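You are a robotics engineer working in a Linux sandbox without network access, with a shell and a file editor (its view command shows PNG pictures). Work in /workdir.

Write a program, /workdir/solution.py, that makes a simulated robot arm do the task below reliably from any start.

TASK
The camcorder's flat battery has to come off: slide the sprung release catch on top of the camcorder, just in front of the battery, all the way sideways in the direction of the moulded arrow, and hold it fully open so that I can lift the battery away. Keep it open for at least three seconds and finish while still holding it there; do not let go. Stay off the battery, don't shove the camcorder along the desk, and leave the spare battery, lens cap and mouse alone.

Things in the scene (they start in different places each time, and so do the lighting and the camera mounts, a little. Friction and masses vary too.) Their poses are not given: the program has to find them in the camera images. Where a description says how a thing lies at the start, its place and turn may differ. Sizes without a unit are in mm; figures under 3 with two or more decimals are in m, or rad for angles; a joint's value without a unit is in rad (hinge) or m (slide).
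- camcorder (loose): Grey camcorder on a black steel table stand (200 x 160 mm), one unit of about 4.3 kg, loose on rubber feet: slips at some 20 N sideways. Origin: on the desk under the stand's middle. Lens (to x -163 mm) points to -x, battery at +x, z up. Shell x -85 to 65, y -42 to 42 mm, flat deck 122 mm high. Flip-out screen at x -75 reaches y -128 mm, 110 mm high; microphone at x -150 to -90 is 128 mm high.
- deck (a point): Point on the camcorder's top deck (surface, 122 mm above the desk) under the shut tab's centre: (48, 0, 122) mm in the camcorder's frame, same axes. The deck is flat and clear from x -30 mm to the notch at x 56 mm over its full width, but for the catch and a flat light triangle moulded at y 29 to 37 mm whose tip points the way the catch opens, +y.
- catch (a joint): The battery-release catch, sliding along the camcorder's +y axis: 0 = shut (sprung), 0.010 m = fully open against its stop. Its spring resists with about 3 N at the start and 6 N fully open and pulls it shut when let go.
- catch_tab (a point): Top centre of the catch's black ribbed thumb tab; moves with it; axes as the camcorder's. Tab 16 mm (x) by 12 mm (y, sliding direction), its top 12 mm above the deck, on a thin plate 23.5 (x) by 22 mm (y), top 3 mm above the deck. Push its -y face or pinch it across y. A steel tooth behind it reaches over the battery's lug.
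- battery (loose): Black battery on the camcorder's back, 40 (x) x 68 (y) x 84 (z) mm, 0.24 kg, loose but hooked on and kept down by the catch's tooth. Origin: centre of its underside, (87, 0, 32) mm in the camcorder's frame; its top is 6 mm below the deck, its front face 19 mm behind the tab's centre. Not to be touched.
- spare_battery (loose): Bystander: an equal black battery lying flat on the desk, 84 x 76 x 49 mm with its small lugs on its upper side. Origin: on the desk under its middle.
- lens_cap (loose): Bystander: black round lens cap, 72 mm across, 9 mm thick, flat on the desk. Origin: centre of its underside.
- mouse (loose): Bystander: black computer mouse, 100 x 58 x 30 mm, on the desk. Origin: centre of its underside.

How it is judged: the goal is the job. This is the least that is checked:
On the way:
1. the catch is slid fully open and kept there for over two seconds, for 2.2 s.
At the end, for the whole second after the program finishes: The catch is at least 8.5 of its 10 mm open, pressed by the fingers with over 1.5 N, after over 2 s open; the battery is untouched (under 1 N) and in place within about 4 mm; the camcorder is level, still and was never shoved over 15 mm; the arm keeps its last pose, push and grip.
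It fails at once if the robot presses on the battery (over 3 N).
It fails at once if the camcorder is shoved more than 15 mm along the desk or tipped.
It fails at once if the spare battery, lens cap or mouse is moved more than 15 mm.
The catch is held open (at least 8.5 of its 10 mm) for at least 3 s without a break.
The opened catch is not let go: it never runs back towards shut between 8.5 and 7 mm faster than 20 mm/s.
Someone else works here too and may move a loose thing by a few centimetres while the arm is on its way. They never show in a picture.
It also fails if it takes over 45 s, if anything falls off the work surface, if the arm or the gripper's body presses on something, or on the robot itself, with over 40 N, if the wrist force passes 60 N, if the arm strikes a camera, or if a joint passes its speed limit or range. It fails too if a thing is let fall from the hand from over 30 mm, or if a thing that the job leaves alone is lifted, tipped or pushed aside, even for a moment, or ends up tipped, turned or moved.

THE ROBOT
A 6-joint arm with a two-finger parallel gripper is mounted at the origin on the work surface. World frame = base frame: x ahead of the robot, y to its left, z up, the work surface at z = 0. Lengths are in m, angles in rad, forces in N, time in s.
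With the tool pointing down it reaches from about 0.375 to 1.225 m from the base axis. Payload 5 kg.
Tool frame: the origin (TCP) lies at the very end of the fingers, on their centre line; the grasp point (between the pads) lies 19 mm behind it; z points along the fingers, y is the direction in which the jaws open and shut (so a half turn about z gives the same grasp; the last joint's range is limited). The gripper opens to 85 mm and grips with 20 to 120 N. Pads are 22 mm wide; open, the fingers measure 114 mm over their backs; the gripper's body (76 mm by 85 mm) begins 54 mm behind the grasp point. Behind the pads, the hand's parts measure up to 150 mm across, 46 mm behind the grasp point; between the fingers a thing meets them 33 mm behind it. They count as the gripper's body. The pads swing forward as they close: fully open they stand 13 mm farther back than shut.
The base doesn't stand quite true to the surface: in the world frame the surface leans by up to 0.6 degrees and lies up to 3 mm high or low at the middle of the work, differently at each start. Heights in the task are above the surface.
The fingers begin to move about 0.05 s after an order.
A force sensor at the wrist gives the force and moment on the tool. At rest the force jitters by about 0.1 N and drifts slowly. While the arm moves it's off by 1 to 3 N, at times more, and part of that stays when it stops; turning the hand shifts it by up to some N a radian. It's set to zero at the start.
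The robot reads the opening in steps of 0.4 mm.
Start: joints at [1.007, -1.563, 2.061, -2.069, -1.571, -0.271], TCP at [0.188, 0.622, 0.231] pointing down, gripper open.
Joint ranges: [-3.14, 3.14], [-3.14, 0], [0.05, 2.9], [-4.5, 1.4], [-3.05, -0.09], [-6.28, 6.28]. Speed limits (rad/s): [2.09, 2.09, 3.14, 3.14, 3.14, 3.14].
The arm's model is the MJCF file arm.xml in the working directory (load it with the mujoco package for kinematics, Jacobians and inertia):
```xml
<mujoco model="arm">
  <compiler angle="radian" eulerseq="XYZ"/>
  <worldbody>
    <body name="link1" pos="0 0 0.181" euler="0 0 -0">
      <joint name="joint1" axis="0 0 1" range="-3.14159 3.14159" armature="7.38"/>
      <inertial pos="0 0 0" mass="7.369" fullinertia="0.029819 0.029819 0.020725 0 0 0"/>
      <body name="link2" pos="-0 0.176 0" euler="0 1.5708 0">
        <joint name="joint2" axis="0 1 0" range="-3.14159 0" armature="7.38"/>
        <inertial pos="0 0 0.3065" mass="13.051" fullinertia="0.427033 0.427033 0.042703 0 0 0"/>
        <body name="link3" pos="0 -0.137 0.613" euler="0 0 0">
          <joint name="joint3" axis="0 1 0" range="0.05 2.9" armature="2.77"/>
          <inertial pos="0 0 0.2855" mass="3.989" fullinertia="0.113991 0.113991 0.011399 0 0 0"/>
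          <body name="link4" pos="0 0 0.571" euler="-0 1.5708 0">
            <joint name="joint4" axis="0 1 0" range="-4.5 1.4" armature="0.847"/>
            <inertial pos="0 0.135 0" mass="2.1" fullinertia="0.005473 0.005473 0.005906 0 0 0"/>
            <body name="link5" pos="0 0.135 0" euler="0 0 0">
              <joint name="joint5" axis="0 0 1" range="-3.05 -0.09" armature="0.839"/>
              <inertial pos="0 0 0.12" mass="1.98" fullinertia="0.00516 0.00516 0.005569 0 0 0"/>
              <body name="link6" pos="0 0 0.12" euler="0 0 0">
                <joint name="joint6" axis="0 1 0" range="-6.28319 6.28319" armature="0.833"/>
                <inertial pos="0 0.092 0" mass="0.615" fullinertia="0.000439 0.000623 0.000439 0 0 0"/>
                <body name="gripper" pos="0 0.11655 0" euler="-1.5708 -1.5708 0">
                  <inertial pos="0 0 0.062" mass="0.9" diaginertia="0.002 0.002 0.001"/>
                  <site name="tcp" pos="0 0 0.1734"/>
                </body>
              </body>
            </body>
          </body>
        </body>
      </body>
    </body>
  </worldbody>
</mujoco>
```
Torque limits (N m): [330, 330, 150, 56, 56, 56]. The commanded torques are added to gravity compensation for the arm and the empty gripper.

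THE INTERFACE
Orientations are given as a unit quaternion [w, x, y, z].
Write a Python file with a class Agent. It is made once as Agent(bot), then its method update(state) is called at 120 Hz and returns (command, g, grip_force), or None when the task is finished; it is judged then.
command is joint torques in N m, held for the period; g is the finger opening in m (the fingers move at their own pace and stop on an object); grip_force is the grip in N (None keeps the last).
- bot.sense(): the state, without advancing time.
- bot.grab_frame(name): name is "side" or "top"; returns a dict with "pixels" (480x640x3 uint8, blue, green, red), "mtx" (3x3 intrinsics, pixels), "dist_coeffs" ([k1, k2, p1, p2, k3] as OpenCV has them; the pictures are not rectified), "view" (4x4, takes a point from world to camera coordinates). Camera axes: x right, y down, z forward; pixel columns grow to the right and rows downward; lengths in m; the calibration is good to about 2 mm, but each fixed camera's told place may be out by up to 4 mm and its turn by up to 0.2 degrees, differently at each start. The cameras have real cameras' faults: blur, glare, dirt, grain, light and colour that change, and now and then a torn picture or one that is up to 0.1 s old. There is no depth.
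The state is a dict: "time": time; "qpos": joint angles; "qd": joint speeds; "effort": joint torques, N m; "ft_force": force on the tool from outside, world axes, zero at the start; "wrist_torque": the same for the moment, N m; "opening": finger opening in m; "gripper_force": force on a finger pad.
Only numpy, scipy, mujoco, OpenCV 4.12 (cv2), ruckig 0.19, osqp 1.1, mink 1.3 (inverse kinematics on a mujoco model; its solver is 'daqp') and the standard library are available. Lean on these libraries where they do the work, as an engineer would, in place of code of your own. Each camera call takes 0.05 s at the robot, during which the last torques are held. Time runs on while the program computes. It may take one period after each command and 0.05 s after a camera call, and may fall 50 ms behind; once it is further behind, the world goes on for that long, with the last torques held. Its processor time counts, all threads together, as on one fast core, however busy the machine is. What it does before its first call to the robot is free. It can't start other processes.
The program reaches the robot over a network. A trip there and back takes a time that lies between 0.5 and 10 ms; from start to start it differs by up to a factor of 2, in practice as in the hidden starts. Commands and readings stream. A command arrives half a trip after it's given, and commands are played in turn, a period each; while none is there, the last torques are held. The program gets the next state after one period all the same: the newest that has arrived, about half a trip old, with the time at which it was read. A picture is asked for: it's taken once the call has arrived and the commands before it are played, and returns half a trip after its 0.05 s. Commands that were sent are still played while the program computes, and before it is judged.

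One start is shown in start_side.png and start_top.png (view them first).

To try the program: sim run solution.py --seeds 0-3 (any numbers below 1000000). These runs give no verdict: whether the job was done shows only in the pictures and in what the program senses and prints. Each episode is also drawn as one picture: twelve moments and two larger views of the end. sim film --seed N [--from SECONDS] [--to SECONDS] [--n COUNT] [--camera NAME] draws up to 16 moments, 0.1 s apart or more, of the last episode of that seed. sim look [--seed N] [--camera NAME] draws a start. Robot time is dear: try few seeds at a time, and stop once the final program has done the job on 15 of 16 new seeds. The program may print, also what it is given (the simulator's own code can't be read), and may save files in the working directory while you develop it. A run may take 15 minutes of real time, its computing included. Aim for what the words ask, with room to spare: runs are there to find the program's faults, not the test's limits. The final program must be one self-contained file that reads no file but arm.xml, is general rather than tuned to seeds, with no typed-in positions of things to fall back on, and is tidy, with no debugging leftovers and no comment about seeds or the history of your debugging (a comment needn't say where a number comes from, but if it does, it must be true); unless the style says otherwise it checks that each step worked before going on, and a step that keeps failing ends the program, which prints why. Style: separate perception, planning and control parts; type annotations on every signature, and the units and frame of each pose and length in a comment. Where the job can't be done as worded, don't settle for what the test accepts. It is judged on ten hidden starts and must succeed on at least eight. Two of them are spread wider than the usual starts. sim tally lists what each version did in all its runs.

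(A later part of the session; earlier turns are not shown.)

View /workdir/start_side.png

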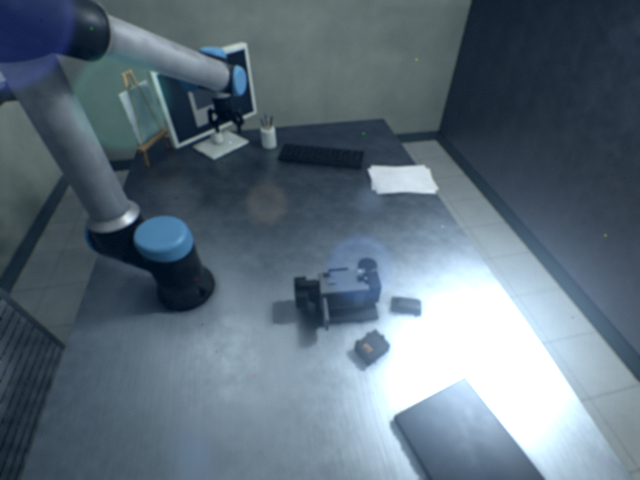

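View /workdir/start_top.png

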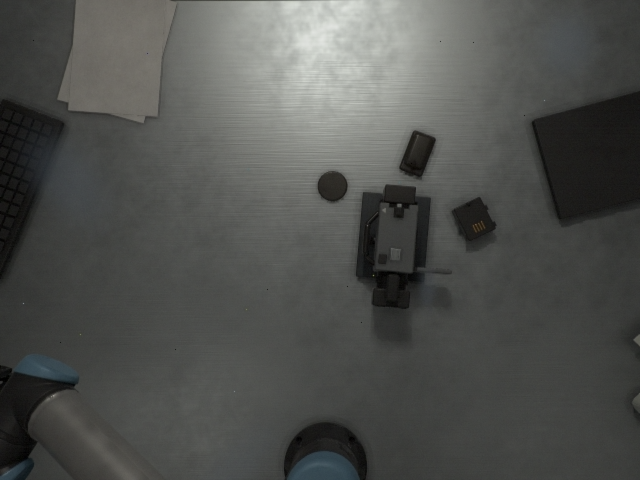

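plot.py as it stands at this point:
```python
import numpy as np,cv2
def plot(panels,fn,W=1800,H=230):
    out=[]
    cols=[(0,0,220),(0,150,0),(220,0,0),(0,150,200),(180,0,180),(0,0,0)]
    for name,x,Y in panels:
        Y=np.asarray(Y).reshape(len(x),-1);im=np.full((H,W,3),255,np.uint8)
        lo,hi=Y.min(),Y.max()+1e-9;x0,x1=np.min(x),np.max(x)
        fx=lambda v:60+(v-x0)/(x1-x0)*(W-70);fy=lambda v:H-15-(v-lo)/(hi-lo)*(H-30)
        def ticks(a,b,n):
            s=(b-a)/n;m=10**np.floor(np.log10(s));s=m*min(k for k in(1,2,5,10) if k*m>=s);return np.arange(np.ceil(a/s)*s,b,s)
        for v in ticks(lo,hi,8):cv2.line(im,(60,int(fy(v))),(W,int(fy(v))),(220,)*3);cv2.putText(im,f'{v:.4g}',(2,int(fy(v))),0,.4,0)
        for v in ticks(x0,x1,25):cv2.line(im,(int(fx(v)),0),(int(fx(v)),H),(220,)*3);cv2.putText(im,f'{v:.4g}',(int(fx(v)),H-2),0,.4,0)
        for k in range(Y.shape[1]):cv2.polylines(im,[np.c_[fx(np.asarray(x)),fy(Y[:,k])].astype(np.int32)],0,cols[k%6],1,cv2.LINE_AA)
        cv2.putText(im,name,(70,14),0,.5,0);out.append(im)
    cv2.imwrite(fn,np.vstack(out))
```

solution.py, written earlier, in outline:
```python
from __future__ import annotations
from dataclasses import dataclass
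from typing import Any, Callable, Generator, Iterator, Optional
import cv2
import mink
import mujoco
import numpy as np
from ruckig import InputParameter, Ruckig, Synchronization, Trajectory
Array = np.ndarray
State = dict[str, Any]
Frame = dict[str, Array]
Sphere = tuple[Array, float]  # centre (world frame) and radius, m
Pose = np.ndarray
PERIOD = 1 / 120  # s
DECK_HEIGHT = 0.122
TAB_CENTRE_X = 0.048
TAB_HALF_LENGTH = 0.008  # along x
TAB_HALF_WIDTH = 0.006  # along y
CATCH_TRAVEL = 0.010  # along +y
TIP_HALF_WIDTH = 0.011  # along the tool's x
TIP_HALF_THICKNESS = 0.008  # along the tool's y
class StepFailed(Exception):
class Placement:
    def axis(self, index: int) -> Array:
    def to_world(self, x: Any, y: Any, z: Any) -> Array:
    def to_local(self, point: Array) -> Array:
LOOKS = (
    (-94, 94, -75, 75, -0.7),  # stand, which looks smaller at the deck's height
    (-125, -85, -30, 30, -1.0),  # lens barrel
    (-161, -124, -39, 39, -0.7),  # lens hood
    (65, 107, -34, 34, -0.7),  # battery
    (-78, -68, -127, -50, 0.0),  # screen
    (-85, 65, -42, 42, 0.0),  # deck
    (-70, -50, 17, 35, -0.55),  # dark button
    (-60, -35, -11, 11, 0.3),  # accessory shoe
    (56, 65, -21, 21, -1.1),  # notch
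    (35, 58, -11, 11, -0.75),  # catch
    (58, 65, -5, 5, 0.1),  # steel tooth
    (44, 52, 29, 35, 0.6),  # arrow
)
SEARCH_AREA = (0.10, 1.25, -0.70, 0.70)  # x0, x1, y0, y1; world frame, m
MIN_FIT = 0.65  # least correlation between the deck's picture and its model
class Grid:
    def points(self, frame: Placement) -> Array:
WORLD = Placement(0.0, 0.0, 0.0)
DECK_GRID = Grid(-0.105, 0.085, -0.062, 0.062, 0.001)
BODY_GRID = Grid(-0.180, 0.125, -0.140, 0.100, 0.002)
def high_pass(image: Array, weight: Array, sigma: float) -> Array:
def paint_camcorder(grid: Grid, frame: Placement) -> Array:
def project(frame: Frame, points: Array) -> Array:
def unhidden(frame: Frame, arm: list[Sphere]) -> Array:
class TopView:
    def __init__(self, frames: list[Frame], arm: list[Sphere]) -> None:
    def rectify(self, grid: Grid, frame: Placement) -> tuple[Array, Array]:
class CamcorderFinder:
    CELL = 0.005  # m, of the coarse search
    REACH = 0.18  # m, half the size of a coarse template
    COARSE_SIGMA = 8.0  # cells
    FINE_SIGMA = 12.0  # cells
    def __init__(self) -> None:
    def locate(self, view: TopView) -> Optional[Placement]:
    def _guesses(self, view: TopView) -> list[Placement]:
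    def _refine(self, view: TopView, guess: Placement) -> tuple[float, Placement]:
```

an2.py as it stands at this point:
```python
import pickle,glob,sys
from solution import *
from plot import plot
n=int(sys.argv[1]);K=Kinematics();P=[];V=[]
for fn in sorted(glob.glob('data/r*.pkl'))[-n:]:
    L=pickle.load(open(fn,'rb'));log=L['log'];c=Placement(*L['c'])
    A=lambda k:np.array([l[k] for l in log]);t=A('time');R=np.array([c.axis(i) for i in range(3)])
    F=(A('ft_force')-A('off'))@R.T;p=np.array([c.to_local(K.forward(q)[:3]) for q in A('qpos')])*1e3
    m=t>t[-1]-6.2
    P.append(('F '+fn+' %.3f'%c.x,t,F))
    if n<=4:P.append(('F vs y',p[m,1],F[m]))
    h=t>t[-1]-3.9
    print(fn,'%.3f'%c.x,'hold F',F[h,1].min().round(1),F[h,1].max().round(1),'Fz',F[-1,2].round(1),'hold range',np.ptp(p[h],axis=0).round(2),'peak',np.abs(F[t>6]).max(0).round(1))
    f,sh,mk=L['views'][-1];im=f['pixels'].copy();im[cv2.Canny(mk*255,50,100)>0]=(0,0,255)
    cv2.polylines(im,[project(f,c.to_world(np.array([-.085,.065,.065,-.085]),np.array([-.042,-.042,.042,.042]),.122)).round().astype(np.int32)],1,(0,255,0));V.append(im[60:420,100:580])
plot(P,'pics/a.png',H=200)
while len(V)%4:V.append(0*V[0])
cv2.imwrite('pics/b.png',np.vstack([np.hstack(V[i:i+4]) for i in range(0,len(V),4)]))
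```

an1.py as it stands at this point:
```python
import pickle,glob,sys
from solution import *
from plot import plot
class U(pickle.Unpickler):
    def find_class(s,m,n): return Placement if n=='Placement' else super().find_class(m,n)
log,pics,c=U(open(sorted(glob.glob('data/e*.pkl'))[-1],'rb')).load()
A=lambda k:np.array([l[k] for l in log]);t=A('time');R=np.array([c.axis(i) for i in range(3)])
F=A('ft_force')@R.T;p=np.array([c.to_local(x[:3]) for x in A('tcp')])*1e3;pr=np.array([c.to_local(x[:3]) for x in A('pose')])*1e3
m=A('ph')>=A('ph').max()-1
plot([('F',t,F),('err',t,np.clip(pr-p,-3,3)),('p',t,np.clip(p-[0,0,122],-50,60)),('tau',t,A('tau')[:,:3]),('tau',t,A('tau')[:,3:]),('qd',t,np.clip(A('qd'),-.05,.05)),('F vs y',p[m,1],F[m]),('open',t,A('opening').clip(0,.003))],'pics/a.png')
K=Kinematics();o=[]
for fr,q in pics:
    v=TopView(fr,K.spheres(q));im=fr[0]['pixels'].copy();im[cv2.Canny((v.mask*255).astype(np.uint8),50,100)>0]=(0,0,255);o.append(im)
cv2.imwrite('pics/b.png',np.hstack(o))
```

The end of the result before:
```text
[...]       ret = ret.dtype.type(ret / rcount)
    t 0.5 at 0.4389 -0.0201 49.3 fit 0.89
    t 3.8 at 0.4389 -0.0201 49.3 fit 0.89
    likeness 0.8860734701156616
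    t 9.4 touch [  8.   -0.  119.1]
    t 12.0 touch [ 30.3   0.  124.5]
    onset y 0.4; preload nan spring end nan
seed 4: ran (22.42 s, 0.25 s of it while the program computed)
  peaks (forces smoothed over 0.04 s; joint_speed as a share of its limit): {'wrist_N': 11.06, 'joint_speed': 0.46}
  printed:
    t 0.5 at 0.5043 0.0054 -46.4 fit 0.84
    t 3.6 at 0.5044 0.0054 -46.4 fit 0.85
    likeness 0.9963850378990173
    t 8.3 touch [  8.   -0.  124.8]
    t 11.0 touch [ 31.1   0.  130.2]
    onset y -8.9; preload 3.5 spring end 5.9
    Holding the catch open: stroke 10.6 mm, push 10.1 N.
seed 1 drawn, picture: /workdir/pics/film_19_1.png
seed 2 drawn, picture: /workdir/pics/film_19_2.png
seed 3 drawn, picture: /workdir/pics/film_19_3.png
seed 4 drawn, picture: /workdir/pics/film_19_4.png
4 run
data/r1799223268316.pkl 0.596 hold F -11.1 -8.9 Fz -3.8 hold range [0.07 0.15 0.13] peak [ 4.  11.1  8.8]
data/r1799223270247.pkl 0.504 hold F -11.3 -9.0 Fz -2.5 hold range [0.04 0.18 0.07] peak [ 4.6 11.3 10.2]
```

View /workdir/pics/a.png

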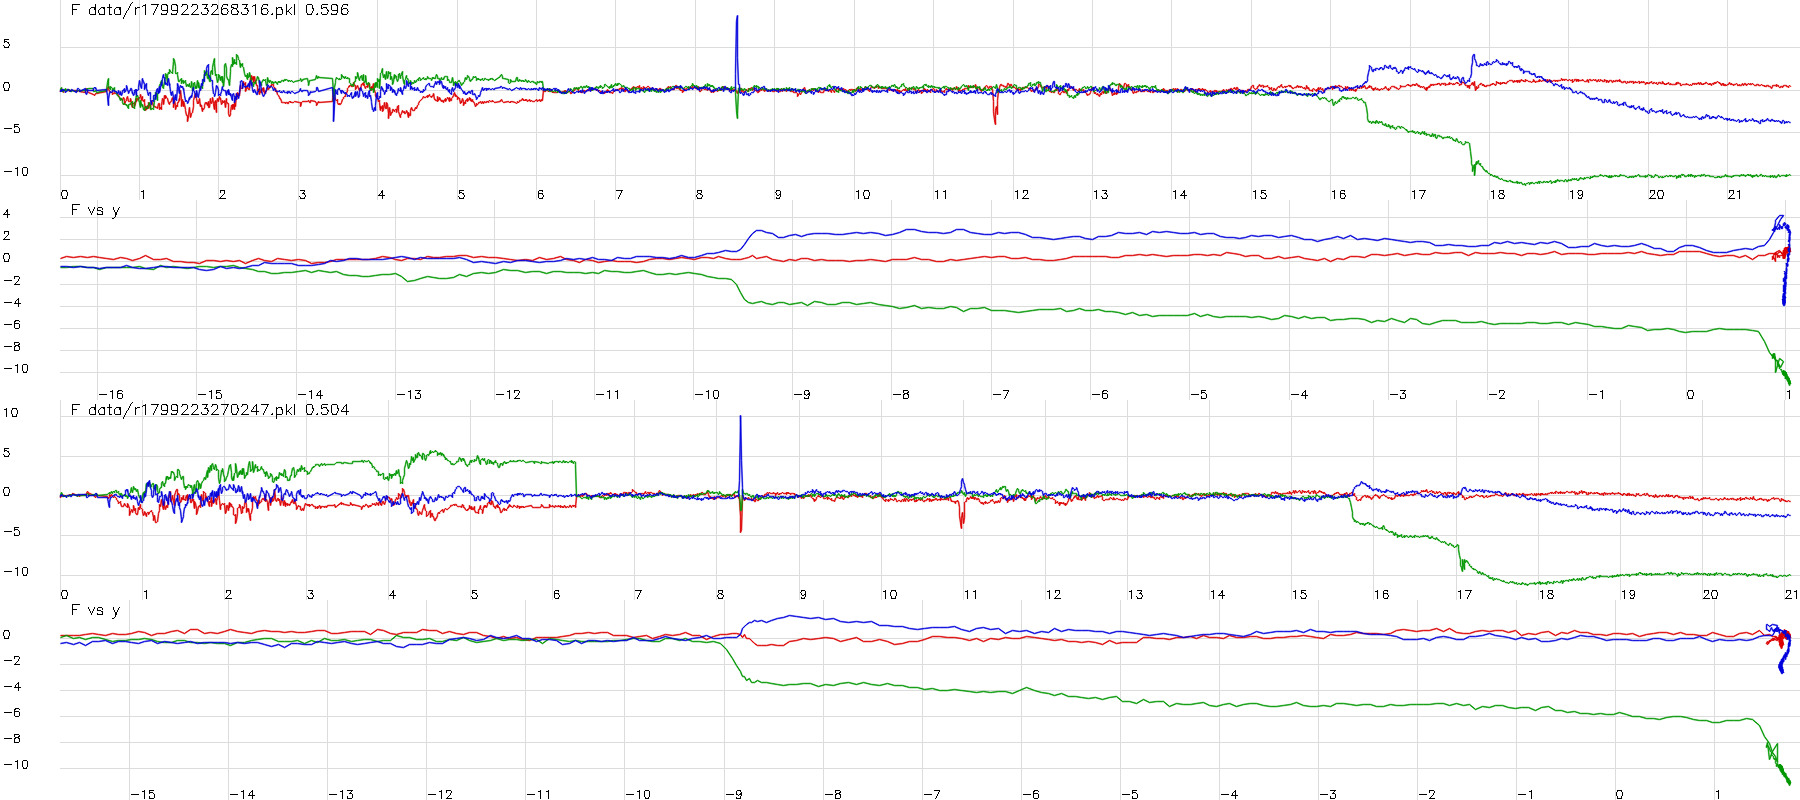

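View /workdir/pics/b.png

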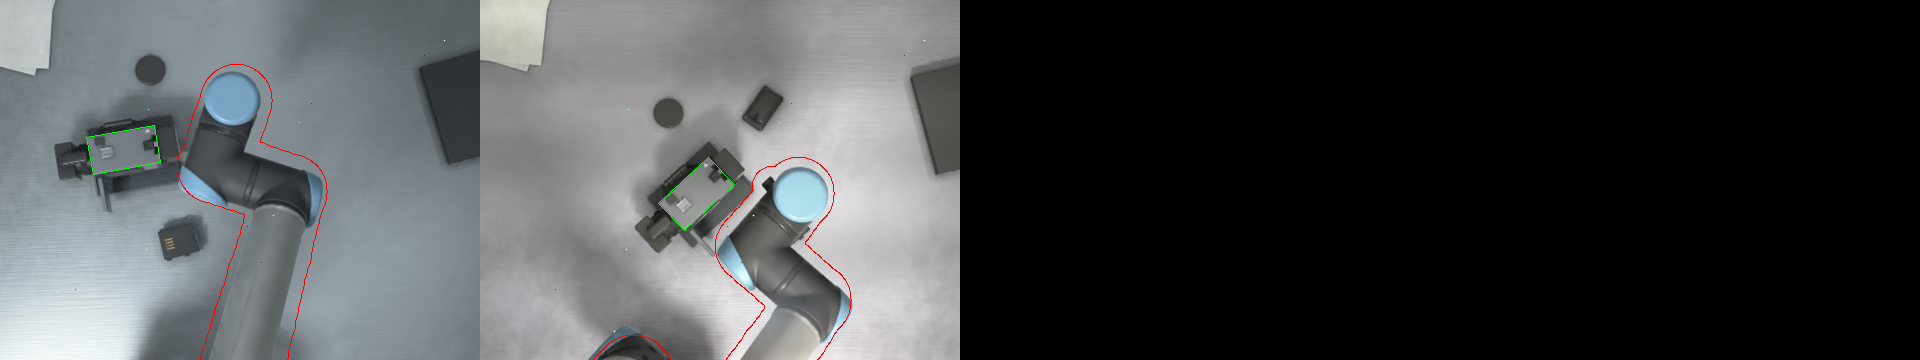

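```bash
cd /workdir; python - <<'E'
s=open('wrap.txt').read()
s=s.replace("if r is None:\n            _pk","if r is None or np.linalg.norm(st['ft_force'])>40:\n            r=None;_pk")
open('wrap.txt','w').write(s)
E
cat solution.py wrap.txt > dev.py; sim run dev.py --seeds 3 | tail -12
cat > an3.py <<'E'
import pickle,glob,sys
from solution import *
from plot import plot
K=Kinematics();fn=sorted(glob.glob('data/r*.pkl'))[-int(sys.argv[1])]
L=pickle.load(open(fn,'rb'));log=[l for l in L['log'] if l['time']>float(sys.argv[2])];c=Placement(*L['c'])
A=lambda k:np.array([l[k] for l in log]);t=A('time');R=np.array([c.axis(i) for i in range(3)])
F=(A('ft_force')-A('off'))@R.T;p=np.array([c.to_local(K.forward(q)[:3]) for q in A('qpos')])*1e3;pr=np.array([c.to_local(q[:3]) for q in A('pose')])*1e3
plot([('F',t,F.clip(-20,20)),('p',t,p-[0,0,122]),('err',t,(pr-p).clip(-2,2)),('M',t,A('wrist_torque')@R.T),('open',t,A('opening')),('gf',t,A('gripper_force')),('tau',t,A('tau'))],'pics/a.png')
E
python an3.py 1 8
```

View /workdir/pics/a.png

View /workdir/pics/film_19_3.png

```text
    /workdir/dev.py:695: RuntimeWarning: Mean of empty slice.
      r=_so(p,f);c=Placement(*_L['c']);print('onset y %.1f; preload %.1f spring end %.1f'%((r-c.axis(1)@[c.x,c.y,0])*1e3,f[(p>r+.0005)&(p<r+.0015)].mean(),f[(p>r+.0085)&(p<r+.0095)].mean()));return r
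    numpy/_core/_methods.py:144: RuntimeWarning: invalid value encountered in scalar divide
      ret = ret.dtype.type(ret / rcount)
    t 0.5 at 0.4389 -0.0201 49.3 fit 0.89
    t 3.8 at 0.4389 -0.0201 49.3 fit 0.89
    likeness 0.8860734701156616
    t 9.4 touch [  8.   -0.  119.1]
    t 12.0 touch [ 30.3   0.  124.5]
    onset y 0.4; preload nan spring end nan
seed 3 drawn, picture: /workdir/pics/film_20_3.png
1 run
```

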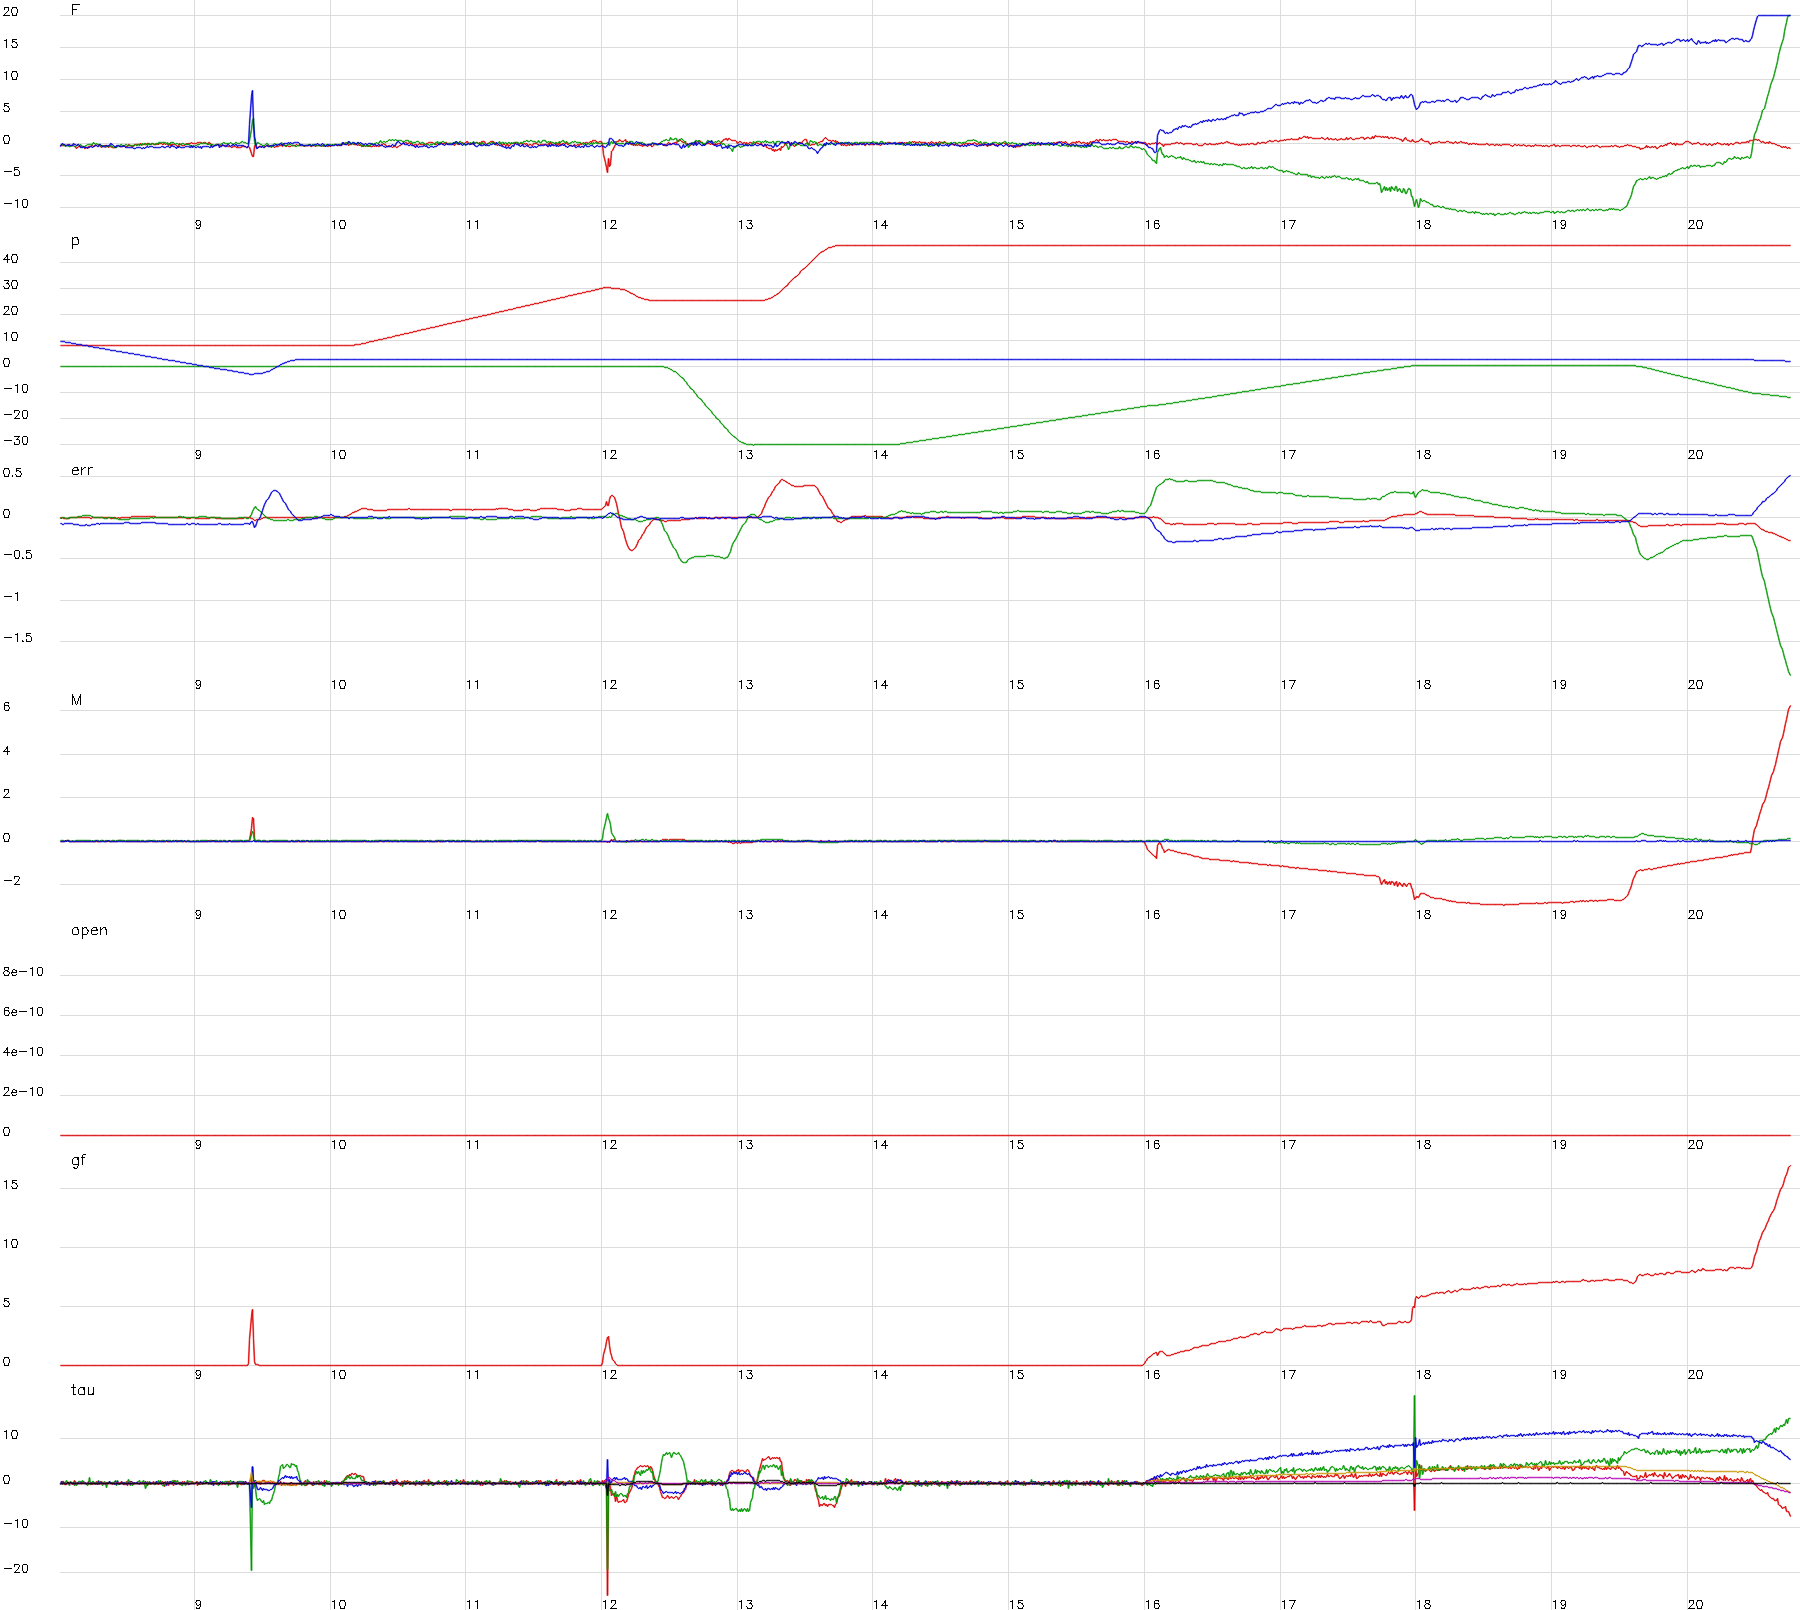

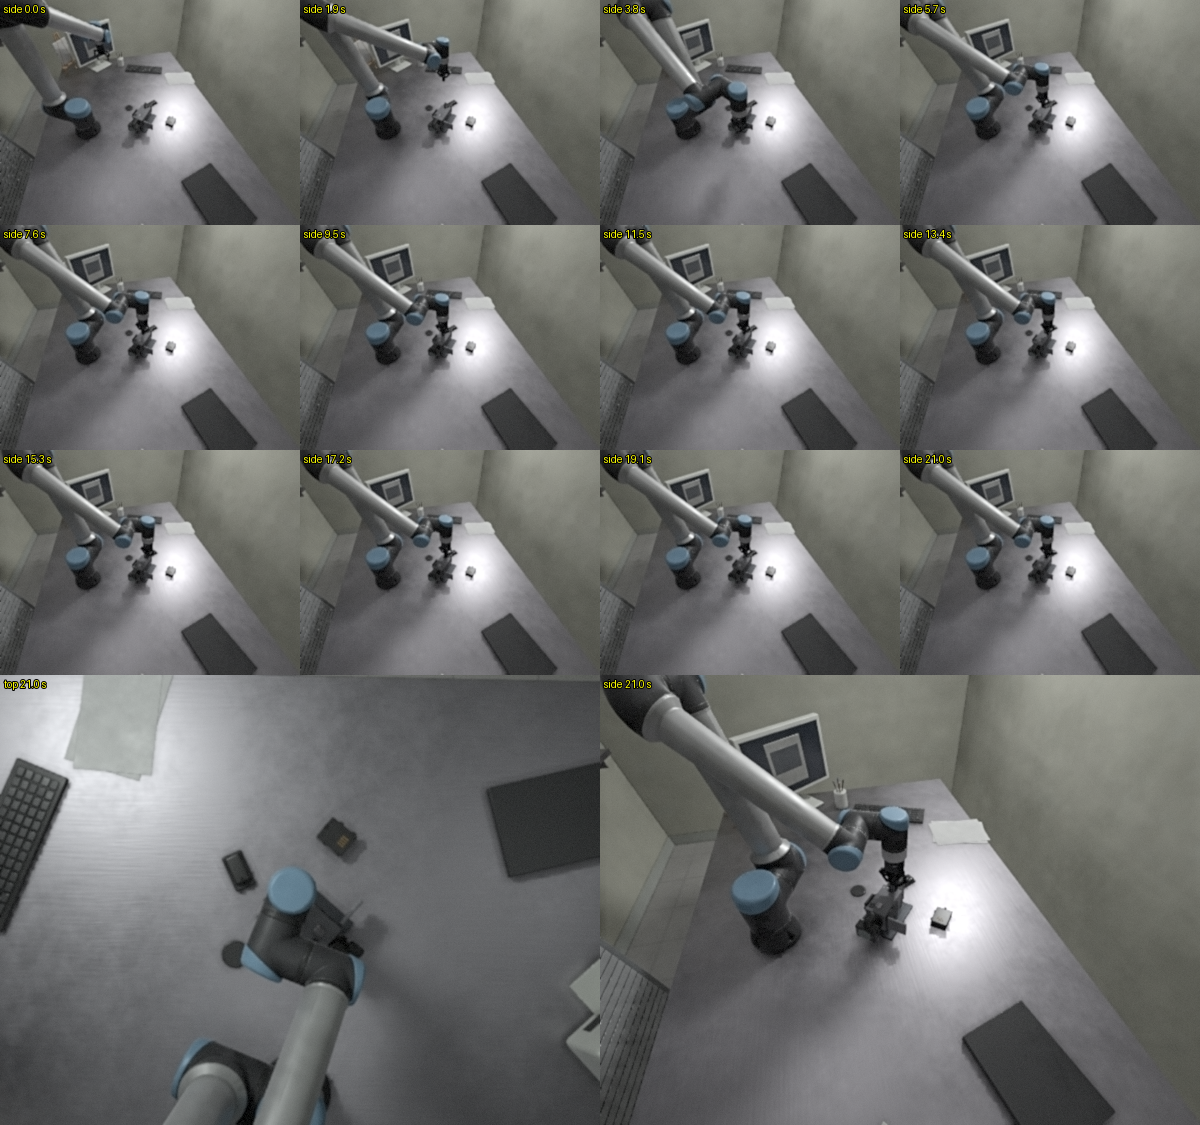

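```bash
cd /workdir; cat > probe.txt <<'E'

import pickle as _pk
_A=Agent
class Agent(_A):
    def _run(s):
        arm=s.arm;s.log=[]
        c,view=yield from s._locate()
        yield from s._go_to_deck(c) if False else arm.wait(0)
        sp=pose_over(c,(0.008,0,.19),arm.target[3]);yield from arm.travel(swing_path(arm.target,sp))
        for x,y in [(8,0),(45,-30),(8,-30),(8,25),(8,0),(47,-12.5),(47,4),(8,0)]:
            h=.136 if x==47 or arm.target[2]>.15 else .127
            if h>arm.target[2]:yield from arm.shift((h-arm.target[2])*UP,.05)
            yield from arm.travel(line_path(arm.target,pose_over(c,(x*1e-3,y*1e-3,arm.target[2]),arm.target[3]),.08))
            if x!=47: yield from arm.shift((.126-arm.target[2])*UP,.08)
            yield from arm.tare()
            first=[]
            def u():
                if arm.state['gripper_force']>0 and not first:first.append(arm.position()[2])
                return arm.push(-UP)>4
            yield from arm.follow(line_path(arm.target,arm.target-[0,0,.02,0],.007),u)
            print('%.1f'%arm.state['time'],x,y,np.round(np.array(first)*1e3,2),round(arm.position()[2]*1e3,2),(arm.state['ft_force']-arm.force_offset).round(1),arm.state['gripper_force'])
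            yield from arm.shift(((.136 if x==47 else .127)-arm.target[2])*UP,.05)
E
cat solution.py probe.txt > dev2.py; sim run dev2.py --seeds 3
```

```text
seed 3: ran (25.72 s, 0.13 s of it while the program computed)
  peaks (forces smoothed over 0.04 s; joint_speed as a share of its limit): {'wrist_N': 3.86, 'joint_speed': 0.48}
  printed:
    5.1 8 0 [119.22] 119.09 [-1.5  0.3  6.3] 3.196972181322053
    7.8 45 -30 [119.68] 119.56 [-2.4  0.2  6.4] 3.5017995833186433
    10.4 8 -30 [119.33] 119.26 [-1.6  0.3  5.1] 2.8410685469862074
    13.3 8 25 [119.03] 118.95 [-1.7  0.2  5.7] 3.0205214058514684
    15.8 8 0 [119.21] 119.08 [-1.4  0.6  6.8] 3.4609828022075817
    19.3 47 -12.5 [125.] 124.83 [-0.6  0.2  4.1] 1.9943860749481246
    21.3 47 4 [131.53] 131.37 [-0.5  0.8  4.6] 2.208259755279869
    24.1 8 0 [119.21] 119.09 [-1.7  0.9  6.4] 3.1956410460406914
seed 3 drawn, picture: /workdir/pics/film_21_3.png
1 run
```

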